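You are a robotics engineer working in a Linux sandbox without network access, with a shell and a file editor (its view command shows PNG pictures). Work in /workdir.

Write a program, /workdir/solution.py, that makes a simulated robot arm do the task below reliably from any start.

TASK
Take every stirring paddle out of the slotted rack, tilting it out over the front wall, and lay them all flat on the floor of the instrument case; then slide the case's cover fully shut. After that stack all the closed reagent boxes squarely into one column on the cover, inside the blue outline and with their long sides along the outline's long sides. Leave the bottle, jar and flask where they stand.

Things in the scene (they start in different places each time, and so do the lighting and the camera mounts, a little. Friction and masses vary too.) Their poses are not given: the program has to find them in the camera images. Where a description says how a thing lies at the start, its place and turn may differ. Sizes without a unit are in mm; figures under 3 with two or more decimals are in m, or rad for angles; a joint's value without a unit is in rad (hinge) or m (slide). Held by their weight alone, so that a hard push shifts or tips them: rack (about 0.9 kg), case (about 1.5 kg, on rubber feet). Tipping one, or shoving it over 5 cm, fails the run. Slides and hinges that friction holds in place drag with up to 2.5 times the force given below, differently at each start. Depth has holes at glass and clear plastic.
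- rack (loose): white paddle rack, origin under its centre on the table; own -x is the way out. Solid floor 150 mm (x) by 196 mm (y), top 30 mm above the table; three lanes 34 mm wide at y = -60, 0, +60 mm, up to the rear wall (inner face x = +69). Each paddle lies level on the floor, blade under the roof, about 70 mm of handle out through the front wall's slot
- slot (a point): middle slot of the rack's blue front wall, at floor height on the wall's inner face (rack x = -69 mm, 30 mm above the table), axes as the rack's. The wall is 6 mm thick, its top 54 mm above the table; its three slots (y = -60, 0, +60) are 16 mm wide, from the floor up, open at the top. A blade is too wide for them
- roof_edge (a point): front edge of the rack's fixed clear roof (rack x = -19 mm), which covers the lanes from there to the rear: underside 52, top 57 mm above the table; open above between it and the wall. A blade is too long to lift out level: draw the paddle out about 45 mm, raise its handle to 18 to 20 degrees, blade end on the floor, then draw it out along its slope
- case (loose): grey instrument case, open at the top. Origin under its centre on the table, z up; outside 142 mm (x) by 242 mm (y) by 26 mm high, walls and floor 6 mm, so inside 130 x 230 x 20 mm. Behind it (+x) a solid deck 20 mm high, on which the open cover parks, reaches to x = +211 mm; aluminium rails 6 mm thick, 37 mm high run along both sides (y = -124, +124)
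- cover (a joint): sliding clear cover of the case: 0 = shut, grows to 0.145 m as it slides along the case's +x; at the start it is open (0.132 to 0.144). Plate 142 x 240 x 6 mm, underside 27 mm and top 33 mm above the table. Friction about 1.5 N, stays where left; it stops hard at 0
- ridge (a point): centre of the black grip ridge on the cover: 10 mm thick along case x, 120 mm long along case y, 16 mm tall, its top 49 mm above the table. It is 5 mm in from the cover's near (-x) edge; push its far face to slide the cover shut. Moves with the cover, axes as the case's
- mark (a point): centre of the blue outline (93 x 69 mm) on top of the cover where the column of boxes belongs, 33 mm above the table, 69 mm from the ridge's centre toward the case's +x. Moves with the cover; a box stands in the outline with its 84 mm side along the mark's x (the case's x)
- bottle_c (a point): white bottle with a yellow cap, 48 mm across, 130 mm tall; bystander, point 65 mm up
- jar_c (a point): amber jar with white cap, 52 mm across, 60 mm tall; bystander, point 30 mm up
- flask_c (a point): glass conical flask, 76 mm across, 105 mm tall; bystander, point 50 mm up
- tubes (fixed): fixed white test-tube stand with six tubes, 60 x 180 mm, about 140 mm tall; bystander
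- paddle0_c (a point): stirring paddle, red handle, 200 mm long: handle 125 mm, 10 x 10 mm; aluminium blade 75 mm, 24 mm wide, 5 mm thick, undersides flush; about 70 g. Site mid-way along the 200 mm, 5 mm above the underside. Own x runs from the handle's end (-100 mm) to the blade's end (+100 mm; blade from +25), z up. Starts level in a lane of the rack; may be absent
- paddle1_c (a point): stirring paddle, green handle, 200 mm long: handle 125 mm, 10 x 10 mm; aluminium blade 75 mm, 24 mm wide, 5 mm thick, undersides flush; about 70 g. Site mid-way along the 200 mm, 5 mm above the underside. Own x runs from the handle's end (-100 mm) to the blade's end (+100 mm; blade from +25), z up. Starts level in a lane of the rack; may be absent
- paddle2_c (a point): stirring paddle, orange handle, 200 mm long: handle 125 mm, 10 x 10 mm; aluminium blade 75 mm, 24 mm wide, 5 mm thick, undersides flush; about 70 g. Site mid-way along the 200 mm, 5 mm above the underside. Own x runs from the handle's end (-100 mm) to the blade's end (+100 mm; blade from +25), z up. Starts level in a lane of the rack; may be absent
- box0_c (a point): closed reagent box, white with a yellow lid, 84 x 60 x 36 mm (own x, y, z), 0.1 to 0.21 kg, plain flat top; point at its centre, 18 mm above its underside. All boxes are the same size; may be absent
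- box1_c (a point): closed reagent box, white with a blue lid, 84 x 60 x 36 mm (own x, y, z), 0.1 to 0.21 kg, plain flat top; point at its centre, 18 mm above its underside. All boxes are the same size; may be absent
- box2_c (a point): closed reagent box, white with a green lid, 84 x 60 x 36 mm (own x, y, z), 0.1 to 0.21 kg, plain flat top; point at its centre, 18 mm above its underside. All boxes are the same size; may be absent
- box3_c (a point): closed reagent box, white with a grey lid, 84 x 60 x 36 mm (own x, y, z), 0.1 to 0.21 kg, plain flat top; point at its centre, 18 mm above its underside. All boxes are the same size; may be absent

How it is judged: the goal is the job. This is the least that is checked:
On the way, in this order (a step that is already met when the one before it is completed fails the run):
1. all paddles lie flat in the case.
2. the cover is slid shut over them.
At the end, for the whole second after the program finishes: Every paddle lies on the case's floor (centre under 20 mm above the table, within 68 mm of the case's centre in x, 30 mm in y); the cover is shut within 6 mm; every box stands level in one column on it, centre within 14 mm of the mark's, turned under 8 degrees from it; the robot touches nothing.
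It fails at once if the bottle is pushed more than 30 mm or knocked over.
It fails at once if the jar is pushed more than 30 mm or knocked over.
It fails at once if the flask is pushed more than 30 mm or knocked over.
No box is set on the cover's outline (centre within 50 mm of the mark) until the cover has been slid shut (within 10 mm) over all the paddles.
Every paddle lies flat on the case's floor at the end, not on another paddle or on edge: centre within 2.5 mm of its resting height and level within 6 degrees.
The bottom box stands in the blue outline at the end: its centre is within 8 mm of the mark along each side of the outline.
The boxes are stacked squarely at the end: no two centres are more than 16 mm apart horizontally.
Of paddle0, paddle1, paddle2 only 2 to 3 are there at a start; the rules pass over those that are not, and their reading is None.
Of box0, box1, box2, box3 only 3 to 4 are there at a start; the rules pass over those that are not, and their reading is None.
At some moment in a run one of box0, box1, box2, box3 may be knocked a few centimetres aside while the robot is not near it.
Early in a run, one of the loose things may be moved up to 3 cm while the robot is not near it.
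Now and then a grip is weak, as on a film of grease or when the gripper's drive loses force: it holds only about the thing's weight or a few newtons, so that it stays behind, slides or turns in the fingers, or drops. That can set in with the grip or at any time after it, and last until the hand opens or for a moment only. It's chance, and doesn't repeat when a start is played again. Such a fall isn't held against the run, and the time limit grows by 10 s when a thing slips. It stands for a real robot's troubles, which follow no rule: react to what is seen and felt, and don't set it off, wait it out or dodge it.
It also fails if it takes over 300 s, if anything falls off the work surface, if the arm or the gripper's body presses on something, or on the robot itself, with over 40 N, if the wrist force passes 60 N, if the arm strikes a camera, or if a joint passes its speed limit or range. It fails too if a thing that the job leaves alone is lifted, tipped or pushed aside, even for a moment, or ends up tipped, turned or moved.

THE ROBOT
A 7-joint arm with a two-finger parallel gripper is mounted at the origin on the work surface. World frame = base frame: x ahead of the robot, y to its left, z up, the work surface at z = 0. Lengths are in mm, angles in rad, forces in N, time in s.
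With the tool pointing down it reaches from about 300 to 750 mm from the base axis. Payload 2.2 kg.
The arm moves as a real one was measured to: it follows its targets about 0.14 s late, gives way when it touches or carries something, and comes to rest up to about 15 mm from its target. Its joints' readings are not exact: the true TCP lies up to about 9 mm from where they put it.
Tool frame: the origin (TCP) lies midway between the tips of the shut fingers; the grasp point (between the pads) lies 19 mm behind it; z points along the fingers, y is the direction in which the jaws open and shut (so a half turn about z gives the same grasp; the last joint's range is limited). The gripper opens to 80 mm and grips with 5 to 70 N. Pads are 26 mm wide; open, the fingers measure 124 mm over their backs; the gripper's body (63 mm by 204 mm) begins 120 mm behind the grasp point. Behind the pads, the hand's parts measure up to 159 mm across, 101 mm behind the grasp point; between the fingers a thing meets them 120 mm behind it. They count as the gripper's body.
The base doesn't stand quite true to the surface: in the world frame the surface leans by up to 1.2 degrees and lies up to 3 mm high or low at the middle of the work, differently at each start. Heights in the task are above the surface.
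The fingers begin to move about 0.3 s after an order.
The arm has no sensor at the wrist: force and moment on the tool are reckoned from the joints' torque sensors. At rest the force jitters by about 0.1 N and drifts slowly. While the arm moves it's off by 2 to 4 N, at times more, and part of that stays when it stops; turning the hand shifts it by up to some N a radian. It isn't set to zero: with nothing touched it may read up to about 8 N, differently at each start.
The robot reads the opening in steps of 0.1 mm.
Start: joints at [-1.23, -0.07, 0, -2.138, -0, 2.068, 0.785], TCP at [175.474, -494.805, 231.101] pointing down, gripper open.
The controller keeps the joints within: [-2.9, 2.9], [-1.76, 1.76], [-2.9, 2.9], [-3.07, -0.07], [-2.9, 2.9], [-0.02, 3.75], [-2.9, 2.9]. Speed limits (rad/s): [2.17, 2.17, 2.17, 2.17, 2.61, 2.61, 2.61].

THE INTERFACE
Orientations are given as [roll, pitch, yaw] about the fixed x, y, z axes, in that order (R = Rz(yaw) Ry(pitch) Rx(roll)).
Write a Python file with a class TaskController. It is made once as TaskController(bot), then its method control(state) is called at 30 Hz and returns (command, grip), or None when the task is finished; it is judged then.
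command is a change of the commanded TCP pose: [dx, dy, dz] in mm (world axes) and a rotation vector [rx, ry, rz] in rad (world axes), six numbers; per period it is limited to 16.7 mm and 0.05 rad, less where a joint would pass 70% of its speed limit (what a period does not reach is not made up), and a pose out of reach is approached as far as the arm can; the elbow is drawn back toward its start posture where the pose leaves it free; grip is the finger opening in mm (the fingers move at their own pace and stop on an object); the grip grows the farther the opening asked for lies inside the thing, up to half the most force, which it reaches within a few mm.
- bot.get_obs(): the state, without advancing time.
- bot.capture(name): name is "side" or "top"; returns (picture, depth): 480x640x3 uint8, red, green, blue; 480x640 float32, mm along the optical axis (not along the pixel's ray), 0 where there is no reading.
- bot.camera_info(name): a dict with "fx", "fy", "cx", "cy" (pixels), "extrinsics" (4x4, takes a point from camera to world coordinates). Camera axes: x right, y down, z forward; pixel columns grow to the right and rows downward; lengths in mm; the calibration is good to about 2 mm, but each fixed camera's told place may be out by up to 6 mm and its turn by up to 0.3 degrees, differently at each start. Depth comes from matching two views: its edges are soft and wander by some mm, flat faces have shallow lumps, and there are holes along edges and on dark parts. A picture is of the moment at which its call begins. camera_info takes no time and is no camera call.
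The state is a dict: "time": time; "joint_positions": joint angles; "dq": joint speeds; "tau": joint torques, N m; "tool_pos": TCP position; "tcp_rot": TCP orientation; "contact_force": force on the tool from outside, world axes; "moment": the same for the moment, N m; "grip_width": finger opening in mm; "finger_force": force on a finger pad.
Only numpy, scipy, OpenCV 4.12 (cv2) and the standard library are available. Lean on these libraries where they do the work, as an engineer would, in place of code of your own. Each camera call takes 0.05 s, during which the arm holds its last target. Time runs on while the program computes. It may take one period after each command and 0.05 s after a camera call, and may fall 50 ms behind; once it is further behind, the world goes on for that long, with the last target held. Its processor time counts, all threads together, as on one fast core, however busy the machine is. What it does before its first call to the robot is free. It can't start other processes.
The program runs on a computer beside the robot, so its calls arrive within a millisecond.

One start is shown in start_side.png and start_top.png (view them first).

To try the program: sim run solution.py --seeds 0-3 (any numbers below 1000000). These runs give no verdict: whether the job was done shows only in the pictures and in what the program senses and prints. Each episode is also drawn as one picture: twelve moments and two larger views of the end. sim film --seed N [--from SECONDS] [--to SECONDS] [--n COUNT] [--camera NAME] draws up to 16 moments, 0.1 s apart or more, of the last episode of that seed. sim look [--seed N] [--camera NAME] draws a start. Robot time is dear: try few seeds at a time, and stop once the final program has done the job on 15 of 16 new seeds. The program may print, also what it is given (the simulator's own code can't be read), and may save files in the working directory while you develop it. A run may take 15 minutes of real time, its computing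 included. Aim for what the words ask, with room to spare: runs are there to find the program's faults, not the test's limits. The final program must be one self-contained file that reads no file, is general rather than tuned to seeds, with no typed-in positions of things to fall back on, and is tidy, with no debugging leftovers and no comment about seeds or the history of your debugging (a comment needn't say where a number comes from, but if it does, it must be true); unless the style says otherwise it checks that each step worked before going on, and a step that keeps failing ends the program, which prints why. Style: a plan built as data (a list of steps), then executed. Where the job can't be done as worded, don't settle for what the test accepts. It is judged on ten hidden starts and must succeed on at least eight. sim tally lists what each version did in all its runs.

View /workdir/start_side.png

View /workdir/start_top.png

```bash
cd /workdir; ls -la; sim --help; sim run --help; nproc; python3 -c "import matplotlib; print(matplotlib.__version__)"; python3 --version
```

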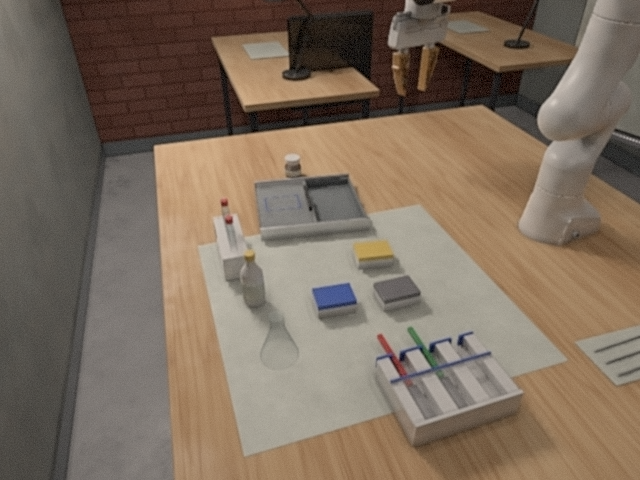

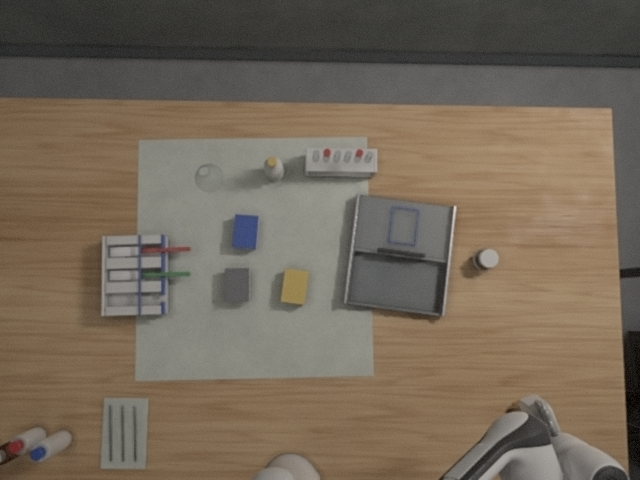

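```text
total 828
drwxr-xr-x  3 agent agent   4096 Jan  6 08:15 .
drwxr-xr-x 23 root  root    4096 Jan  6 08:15 ..
drwxr-xr-x  2 agent agent   4096 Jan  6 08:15 pics
-rw-r--r--  1 agent agent 452592 Jan  1  1970 start_side.png
-rw-r--r--  1 agent agent 377667 Jan  1  1970 start_top.png
usage: sim [-h] {run,look,film,tally} ...

positional arguments:
  {run,look,film,tally}

options:
  -h, --help            show this help message and exit
usage: sim run [-h] [--seeds SEEDS] [--film] program

positional arguments:
  program

options:
  -h, --help     show this help message and exit
  --seeds SEEDS
  --film
4
Python 3.13.15
Traceback (most recent call last):
  File "<string>", line 1, in <module>
    import matplotlib; print(matplotlib.__version__)
    ^^^^^^^^^^^^^^^^^
ModuleNotFoundError: No module named 'matplotlib'
```

```bash
cd /workdir; sim look --help; sim film --help; sim tally; for s in 1 2 3; do sim look --seed $s; done; ls pics; python3 -c "import numpy, scipy, cv2; print(numpy.__version__, scipy.__version__, cv2.__version__)"
```

```text
usage: sim look [-h] [--seed SEED] [--camera CAMERA]

options:
  -h, --help       show this help message and exit
  --seed SEED
  --camera CAMERA
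usage: sim film [-h] [--seed SEED] [--from START] [--to STOP] [--n N]
                [--camera CAMERA]

options:
  -h, --help       show this help message and exit
  --seed SEED
  --from START
  --to STOP
  --n N
  --camera CAMERA
no runs yet
picture: /workdir/pics/look_1.png
picture: /workdir/pics/look_2.png
picture: /workdir/pics/look_3.png
look_1.png
look_2.png
look_3.png
2.3.5 1.16.1 4.12.0
```

View /workdir/pics/look_1.png

View /workdir/pics/look_2.png

View /workdir/pics/look_3.png

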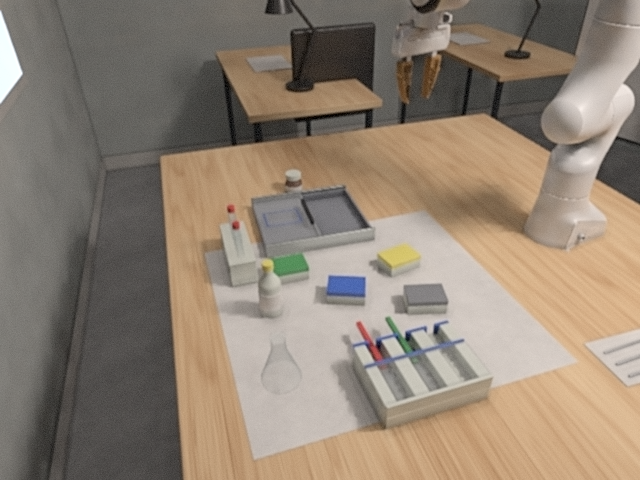

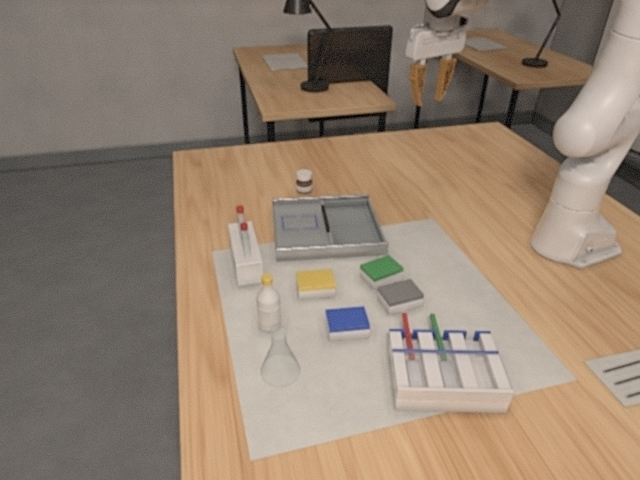

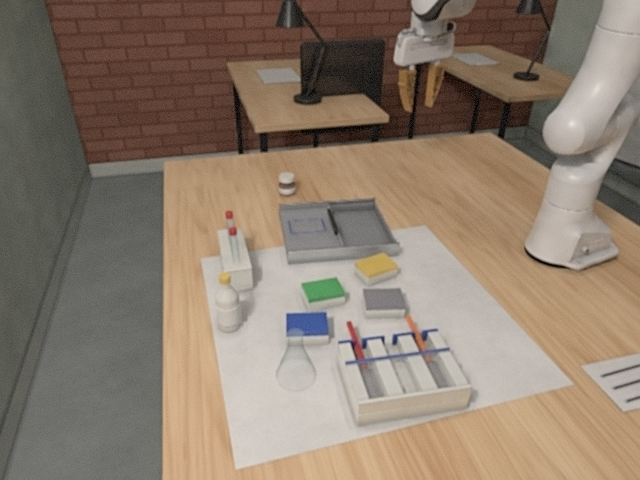

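```bash
cd /workdir; mkdir -p dev data; cat > dev/cap.py <<'E'
import numpy as np, pickle, time, os
class TaskController:
    def __init__(s, bot):
        s.bot=bot
    def control(s, st):
        d={'st':st}
        for c in ('top','side'):
            d[c]=[s.bot.capture(c) for _ in range(4)]
            d[c+'_i']=s.bot.camera_info(c)
        n=len(os.listdir('/workdir/data'))
        pickle.dump(d,open(f'/workdir/data/cap_{os.getpid()}_{int(time.time()*1000)}.pkl','wb'))
        print(st, d['top_i'], d['side_i'])
        return None
E
time sim run dev/cap.py --seeds 0-7; ls -la data pics
```

```text
seed 0: ran (1.7 s)
  peaks (forces smoothed over 0.04 s; joint_speed as a share of its limit): {'wrist_N': 0.04, 'joint_speed': 0.0}
  printed:
    {'time': 0.0, 'joint_positions': array([-1.23000482e+00, -7.07449454e-02,  2.85495960e-05, -2.13832505e+00,
           -2.09369334e-07,  2.06785115e+00,  7.85009118e-01]), 'dq': array([-0.00265216, -0.00083313, -0.00250518,  0.0001637 ,  0.00123229,
            0.00418697,  0.00036393]), 'tau': array([ -1.13281947, -28.27395403,  -1.15149232,  23.60474737,
             0.27271998,   2.68483643,   0.04409831]), 'tool_pos': array([ 175.46726345, -494.74895493,  231.27779699]), 'tcp_rot': array([ 3.14159045e+00, -2.71039277e-04, -1.22998536e+00]), 'contact_force': array([ 1.58864783,  0.99788654, -1.54033831]), 'moment': array([ 0.16041659, -0.19699858,  0.03770298]), 'finger_force': 0.0, 'grip_width': 80.497} {'fx': 592.8354854156312, 'fy': 592.8354854156312, 'cx': 313.6138010837963, 'cy': 234.6034791137927, 'extrinsics': array([[-7.33193743e-03, -9.91198274e-01,  1.32182538e-01,
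             4.30311458e+02],
           [-9.99922836e-01,  8.59286081e-03,  8.97136007e-03,
            -6.81716841e+01],
           [-1.00282228e-02, -1.32106561e-01, -9.91184792e-01,
             1.52724111e+03],
           [ 0.00000000e+00,  0.00000000e+00,  0.00000000e+00,
             1.00000000e+00]])} {'fx': 497.2135778798142, 'fy': 497.2135778798142, 'cx': 317.42944939555775, 'cy': 244.1656969295896, 'extrinsics': array([[-9.66601069e-01,  1.26519509e-01, -2.22879312e-01,
             8.81258093e+02],
           [ 2.55401230e-01,  5.47720145e-01, -7.96726336e-01,
             8.56284463e+02],
           [ 2.12740648e-02, -8.27040178e-01, -5.61740116e-01,
             7.11115184e+02],
           [ 0.00000000e+00,  0.00000000e+00,  0.00000000e+00,
             1.00000000e+00]])}
seed 1: ran (1.7 s)
  peaks (forces smoothed over 0.04 s; joint_speed as a share of its limit): {'wrist_N': 0.06, 'joint_speed': 0.0}
  printed:
    {'time': 0.0, 'joint_positions': array([-1.22999909e+00, -7.07406980e-02,  1.06668879e-06, -2.13832998e+00,
            1.53671174e-06,  2.06786533e+00,  7.84997515e-01]), 'dq': array([-0.00221723, -0.00054023,  0.0032821 ,  0.00204946,  0.00123548,
            0.00208295,  0.00195062]), 'tau': array([  1.10232757, -27.97228872,   1.12560761,  22.42437482,
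             0.65849973,   2.20441728,  -0.04494518]), 'tool_pos': array([ 175.45774288, -494.7543607 ,  231.27452356]), 'tcp_rot': array([-3.14159138e+00, -2.76045227e-04, -1.22999628e+00]), 'contact_force': array([-0.41927989, -2.4168539 , -0.43673879]), 'moment': array([-0.02412745,  0.00536213, -0.04364409]), 'finger_force': 0.0, 'grip_width': 80.497} {'fx': 592.8354854156312, 'fy': 592.8354854156312, 'cx': 313.6138010837963, 'cy': 234.6034791137927, 'extrinsics': array([[-2.00683981e-02, -9.92218094e-01,  1.22884148e-01,
             4.37911140e+02],
           [-9.99793930e-01,  2.02922068e-02,  5.69903971e-04,
            -3.89009675e+01],
           [-3.05905957e-03, -1.22847388e-01, -9.92420859e-01,
             1.54879439e+03],
           [ 0.00000000e+00,  0.00000000e+00,  0.00000000e+00,
             1.00000000e+00]])} {'fx': 497.2135778798142, 'fy': 497.2135778798142, 'cx': 317.42944939555775, 'cy': 244.1656969295896, 'extrinsics': array([[-9.59203082e-01,  1.59168050e-01, -2.33655684e-01,
             8.92343645e+02],
           [ 2.82704233e-01,  5.31852738e-01, -7.98254960e-01,
             8.79253352e+02],
           [-2.78626963e-03, -8.31744069e-01, -5.55152267e-01,
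             7.07287683e+02],
           [ 0.00000000e+00,  0.00000000e+00,  0.00000000e+00,
             1.00000000e+00]])}
seed 2: ran (1.7 s)
  peaks (forces smoothed over 0.04 s; joint_speed as a share of its limit): {'wrist_N': 0.04, 'joint_speed': 0.0}
  printed:
    {'time': 0.0, 'joint_positions': array([-1.22999100e+00, -7.07389320e-02,  4.03108266e-05, -2.13832588e+00,
           -4.99310976e-06,  2.06787206e+00,  7.85001407e-01]), 'dq': array([ 0.00160854,  0.00137692,  0.00163222, -0.00207443,  0.0009726 ,
            0.0009188 ,  0.00058901]), 'tau': array([ -0.2208439 , -28.22412527,  -0.27691972,  23.55877746,
             0.43878396,   2.58229442,  -0.05604377]), 'tool_pos': array([ 175.48063795, -494.75011974,  231.27609706]), 'tcp_rot': array([ 3.14158542e+00, -2.85109976e-04, -1.22994982e+00]), 'contact_force': array([-0.13715595,  0.28396227, -1.71189609]), 'moment': array([ 0.02195461, -0.12853542, -0.02615645]), 'finger_force': 0.0, 'grip_width': 80.497} {'fx': 592.8354854156312, 'fy': 592.8354854156312, 'cx': 313.6138010837963, 'cy': 234.6034791137927, 'extrinsics': array([[ 1.44650407e-02, -9.90008911e-01,  1.40260895e-01,
             4.18249609e+02],
           [-9.99867327e-01, -1.53722981e-02, -5.38703617e-03,
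            -4.51575541e+01],
           [ 7.48934611e-03, -1.40164363e-01, -9.90099925e-01,
             1.54988716e+03],
           [ 0.00000000e+00,  0.00000000e+00,  0.00000000e+00,
             1.00000000e+00]])} {'fx': 497.2135778798142, 'fy': 497.2135778798142, 'cx': 317.42944939555775, 'cy': 244.1656969295896, 'extrinsics': array([[-9.70631732e-01,  1.36749193e-01, -1.97923468e-01,
             8.74255345e+02],
           [ 2.40539582e-01,  5.64807945e-01, -7.89387544e-01,
             8.72123194e+02],
           [ 3.84063791e-03, -8.13813027e-01, -5.81114108e-01,
             7.47740465e+02],
           [ 0.00000000e+00,  0.00000000e+00,  0.00000000e+00,
             1.00000000e+00]])}
seed 3: ran (1.7 s)
  peaks (forces smoothed over 0.04 s; joint_speed as a share of its limit): {'wrist_N': 0.05, 'joint_speed': 0.0}
  printed:
    {'time': 0.0, 'joint_positions': array([-1.22999621e+00, -7.07445161e-02,  5.70241679e-05, -2.13832810e+00,
            9.42292503e-06,  2.06786020e+00,  7.85003313e-01]), 'dq': array([ 0.00018713,  0.00093412, -0.00024836, -0.00186546, -0.00014739,
           -0.00153482,  0.00027036]), 'tau': array([ -1.23591702, -26.57274024,  -1.34329243,  21.76518876,
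             0.4567362 ,   2.26257703,   0.05419018]), 'tool_pos': array([ 175.48799439, -494.7431887 ,  231.27695187]), 'tcp_rot': array([-3.14158840e+00, -2.76616837e-04, -1.22994713e+00]), 'contact_force': array([0.91657483, 0.9668243 , 1.98121716]), 'moment': array([-0.01998768, -0.07337965,  0.03773225]), 'finger_force': 0.0, 'grip_width': 80.497} {'fx': 592.8354854156312, 'fy': 592.8354854156312, 'cx': 313.6138010837963, 'cy': 234.6034791137927, 'extrinsics': array([[ 2.34295242e-02, -9.90944959e-01,  1.32208721e-01,
             4.05984062e+02],
           [-9.99677298e-01, -2.19241326e-02,  1.28308839e-02,
            -4.93591189e+01],
           [-9.81613819e-03, -1.32466678e-01, -9.91138851e-01,
             1.54570335e+03],
           [ 0.00000000e+00,  0.00000000e+00,  0.00000000e+00,
             1.00000000e+00]])} {'fx': 497.2135778798142, 'fy': 497.2135778798142, 'cx': 317.42944939555775, 'cy': 244.1656969295896, 'extrinsics': array([[-9.67600365e-01,  1.45593810e-01, -2.06281304e-01,
             8.46606882e+02],
           [ 2.52232108e-01,  5.20713847e-01, -8.15620043e-01,
             8.83954523e+02],
           [-1.13356981e-02, -8.41225019e-01, -5.40566341e-01,
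             7.06876195e+02],
           [ 0.00000000e+00,  0.00000000e+00,  0.00000000e+00,
             1.00000000e+00]])}
seed 4: ran (1.7 s)
  peaks (forces smoothed over 0.04 s; joint_speed as a share of its limit): {'wrist_N': 0.04, 'joint_speed': 0.0}
  printed:
    {'time': 0.0, 'joint_positions': array([-1.22999755e+00, -7.07422783e-02,  3.16804469e-06, -2.13832131e+00,
            2.75551228e-06,  2.06786066e+00,  7.84990399e-01]), 'dq': array([-7.62204110e-04, -1.72074846e-03, -9.31192794e-04, -3.59000723e-07,
            9.70990325e-04, -5.06728355e-04,  3.10906142e-05]), 'tau': array([  2.03930822, -27.95368629,   1.98415608,  22.87486937,
             1.28940823,   2.46971613,   0.12851284]), 'tool_pos': array([ 175.46058688, -494.7558685 ,  231.27897725]), 'tcp_rot': array([-3.14159046e+00, -2.81635011e-04, -1.22998611e+00]), 'contact_force': array([-3.38178026, -1.16570211, -0.51546531]), 'moment': array([-0.18595556,  0.48346618,  0.17985082]), 'finger_force': 0.0, 'grip_width': 80.497} {'fx': 592.8354854156312, 'fy': 592.8354854156312, 'cx': 313.6138010837963, 'cy': 234.6034791137927, 'extrinsics': array([[ 1.18347292e-02, -9.91519724e-01,  1.29416287e-01,
             4.31570533e+02],
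           [-9.99905033e-01, -1.08208966e-02,  8.53426454e-03,
            -4.82248192e+01],
           [-7.06149136e-03, -1.29504997e-01, -9.91553625e-01,
             1.55443656e+03],
           [ 0.00000000e+00,  0.00000000e+00,  0.00000000e+00,
             1.00000000e+00]])} {'fx': 497.2135778798142, 'fy': 497.2135778798142, 'cx': 317.42944939555775, 'cy': 244.1656969295896, 'extrinsics': array([[-9.53368364e-01,  1.54301352e-01, -2.59383605e-01,
             9.04756485e+02],
           [ 3.01326983e-01,  5.35195901e-01, -7.89156130e-01,
             8.53896222e+02],
           [ 1.70531846e-02, -8.30515768e-01, -5.56734002e-01,
             7.23932892e+02],
           [ 0.00000000e+00,  0.00000000e+00,  0.00000000e+00,
             1.00000000e+00]])}
seed 5: ran (1.7 s)
  peaks (forces smoothed over 0.04 s; joint_speed as a share of its limit): {'wrist_N': 0.06, 'joint_speed': 0.0}
  printed:
    {'time': 0.0, 'joint_positions': array([-1.22999640e+00, -7.07434277e-02,  2.84748220e-05, -2.13833501e+00,
            3.87629306e-06,  2.06785763e+00,  7.84988655e-01]), 'dq': array([-1.33406474e-03, -2.48711343e-03,  6.54745804e-04, -3.23257763e-05,
            1.27996549e-03, -3.24161554e-03, -1.69536080e-03]), 'tau': array([ 2.87896289e-01, -2.73704294e+01,  2.17843274e-01,  2.25530188e+01,
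            8.99686363e-01,  2.16029648e+00,  2.05245874e-02]), 'tool_pos': array([ 175.47150958, -494.74496886,  231.27294337]), 'tcp_rot': array([-3.14159126e+00, -2.66052377e-04, -1.22995850e+00]), 'contact_force': array([-0.6267166 , -0.86259868, -0.47783984]), 'moment': array([-0.34460477,  0.24973859,  0.00698464]), 'finger_force': 0.0, 'grip_width': 80.497} {'fx': 592.8354854156312, 'fy': 592.8354854156312, 'cx': 313.6138010837963, 'cy': 234.6034791137927, 'extrinsics': array([[-1.61278136e-02, -9.91546847e-01,  1.28742939e-01,
             4.22798538e+02],
           [-9.99860100e-01,  1.65645960e-02,  2.32257942e-03,
            -5.51602411e+01],
           [-4.43552109e-03, -1.28687470e-01, -9.91675280e-01,
             1.53602927e+03],
           [ 0.00000000e+00,  0.00000000e+00,  0.00000000e+00,
             1.00000000e+00]])} {'fx': 497.2135778798142, 'fy': 497.2135778798142, 'cx': 317.42944939555775, 'cy': 244.1656969295896, 'extrinsics': array([[-9.62325326e-01,  1.66064005e-01, -2.15296804e-01,
             8.63880136e+02],
           [ 2.71389075e-01,  5.38086559e-01, -7.98004276e-01,
             8.62694841e+02],
           [-1.66714696e-02, -8.26368925e-01, -5.62882280e-01,
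             7.33064272e+02],
           [ 0.00000000e+00,  0.00000000e+00,  0.00000000e+00,
             1.00000000e+00]])}
seed 6: ran (1.7 s)
  peaks (forces smoothed over 0.04 s; joint_speed as a share of its limit): {'wrist_N': 0.05, 'joint_speed': 0.0}
  printed:
    {'time': 0.0, 'joint_positions': array([-1.23000538e+00, -7.07469170e-02,  1.53287551e-06, -2.13832811e+00,
           -6.88218866e-06,  2.06787012e+00,  7.84999038e-01]), 'dq': array([ 0.00015941, -0.00093742, -0.00084949,  0.00144082,  0.00024934,
           -0.00097301,  0.00013369]), 'tau': array([  0.19510715, -27.5089739 ,   0.16078035,  23.32262967,
             0.20185112,   2.87900384,  -0.37512481]), 'tool_pos': array([ 175.45399089, -494.75879095,  231.27908181]), 'tcp_rot': array([ 3.14158649e+00, -2.88930555e-04, -1.22999961e+00]), 'contact_force': array([0.32782597, 1.98030671, 0.05050602]), 'moment': array([ 0.29902354, -0.03843419, -0.35128256]), 'finger_force': 0.0, 'grip_width': 80.497} {'fx': 592.8354854156312, 'fy': 592.8354854156312, 'cx': 313.6138010837963, 'cy': 234.6034791137927, 'extrinsics': array([[ 1.27026551e-02, -9.94265070e-01,  1.06186693e-01,
             4.71368121e+02],
           [-9.99919318e-01, -1.26306669e-02,  1.35044546e-03,
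            -6.01146291e+01],
           [-1.49200548e-06, -1.06195280e-01, -9.94345293e-01,
             1.54379563e+03],
           [ 0.00000000e+00,  0.00000000e+00,  0.00000000e+00,
             1.00000000e+00]])} {'fx': 497.2135778798142, 'fy': 497.2135778798142, 'cx': 317.42944939555775, 'cy': 244.1656969295896, 'extrinsics': array([[-9.61780540e-01,  1.19206070e-01, -2.46511878e-01,
             8.91333359e+02],
           [ 2.71630087e-01,  5.29021191e-01, -8.03961240e-01,
             8.62226706e+02],
           [ 3.45729471e-02, -8.40194318e-01, -5.41182242e-01,
             7.13462898e+02],
           [ 0.00000000e+00,  0.00000000e+00,  0.00000000e+00,
             1.00000000e+00]])}
seed 7: ran (1.7 s)
  peaks (forces smoothed over 0.04 s; joint_speed as a share of its limit): {'wrist_N': 0.05, 'joint_speed': 0.0}
  printed:
    {'time': 0.0, 'joint_positions': array([-1.23000307e+00, -7.07385095e-02,  5.79566914e-05, -2.13833822e+00,
            2.90257518e-06,  2.06785814e+00,  7.84998585e-01]), 'dq': array([ 5.49276666e-05,  9.66022939e-04,  1.93069374e-03, -1.11717640e-03,
            7.70392874e-04,  1.69944108e-03, -8.16274693e-04]), 'tau': array([ -0.36320472, -27.44181393,  -0.52882435,  22.35180611,
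             0.50545345,   2.0938753 ,  -0.049862  ]), 'tool_pos': array([ 175.48177635, -494.73952436,  231.26891149]), 'tcp_rot': array([ 3.14159111e+00, -2.58432474e-04, -1.22994523e+00]), 'contact_force': array([ 0.54483008, -1.26849748, -0.10403207]), 'moment': array([-0.14717702, -0.05333885, -0.04807102]), 'finger_force': 0.0, 'grip_width': 80.497} {'fx': 592.8354854156312, 'fy': 592.8354854156312, 'cx': 313.6138010837963, 'cy': 234.6034791137927, 'extrinsics': array([[ 2.97988394e-02, -9.87882692e-01,  1.52314855e-01,
             3.94745678e+02],
           [-9.99250386e-01, -2.56744434e-02,  2.89739529e-02,
            -7.48606768e+01],
           [-2.47122675e-02, -1.53064068e-01, -9.87907230e-01,
             1.52884476e+03],
           [ 0.00000000e+00,  0.00000000e+00,  0.00000000e+00,
             1.00000000e+00]])} {'fx': 497.2135778798142, 'fy': 497.2135778798142, 'cx': 317.42944939555775, 'cy': 244.1656969295896, 'extrinsics': array([[-9.57514137e-01,  1.91894200e-01, -2.15274924e-01,
             8.55756593e+02],
           [ 2.87036992e-01,  5.62028071e-01, -7.75715291e-01,
             8.48057107e+02],
           [-2.78647150e-02, -8.04550225e-01, -5.93230557e-01,
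             7.37152881e+02],
           [ 0.00000000e+00,  0.00000000e+00,  0.00000000e+00,
             1.00000000e+00]])}
8 run
data:
total 134440
drwxr-xr-x 2 agent agent     4096 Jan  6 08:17 .
drwxr-xr-x 5 agent agent     4096 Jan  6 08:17 ..
-rw-r--r-- 1 agent agent 17205261 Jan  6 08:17 cap_1061_1799223447337.pkl
-rw-r--r-- 1 agent agent 17205261 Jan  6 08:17 cap_1063_1799223446983.pkl
-rw-r--r-- 1 agent agent 17205261 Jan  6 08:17 cap_1064_1799223446775.pkl
-rw-r--r-- 1 agent agent 17205261 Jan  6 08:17 cap_1066_1799223446915.pkl
-rw-r--r-- 1 agent agent 17205261 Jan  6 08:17 cap_2550_1799223453340.pkl
-rw-r--r-- 1 agent agent 17205261 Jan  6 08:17 cap_2553_1799223452846.pkl
-rw-r--r-- 1 agent agent 17205261 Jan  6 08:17 cap_2556_1799223453260.pkl
-rw-r--r-- 1 agent agent 17205261 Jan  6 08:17 cap_2559_1799223453214.pkl

pics:
total 1284
drwxr-xr-x 2 agent agent   4096 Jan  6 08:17 .
drwxr-xr-x 5 agent agent   4096 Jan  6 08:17 ..
-rw-r--r-- 1 agent agent 436137 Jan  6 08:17 look_1.png
-rw-r--r-- 1 agent agent 424433 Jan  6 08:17 look_2.png
-rw-r--r-- 1 agent agent 439444 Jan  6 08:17 look_3.png

real	0m12.842s
user	0m0.035s
sys	0m0.009s
```

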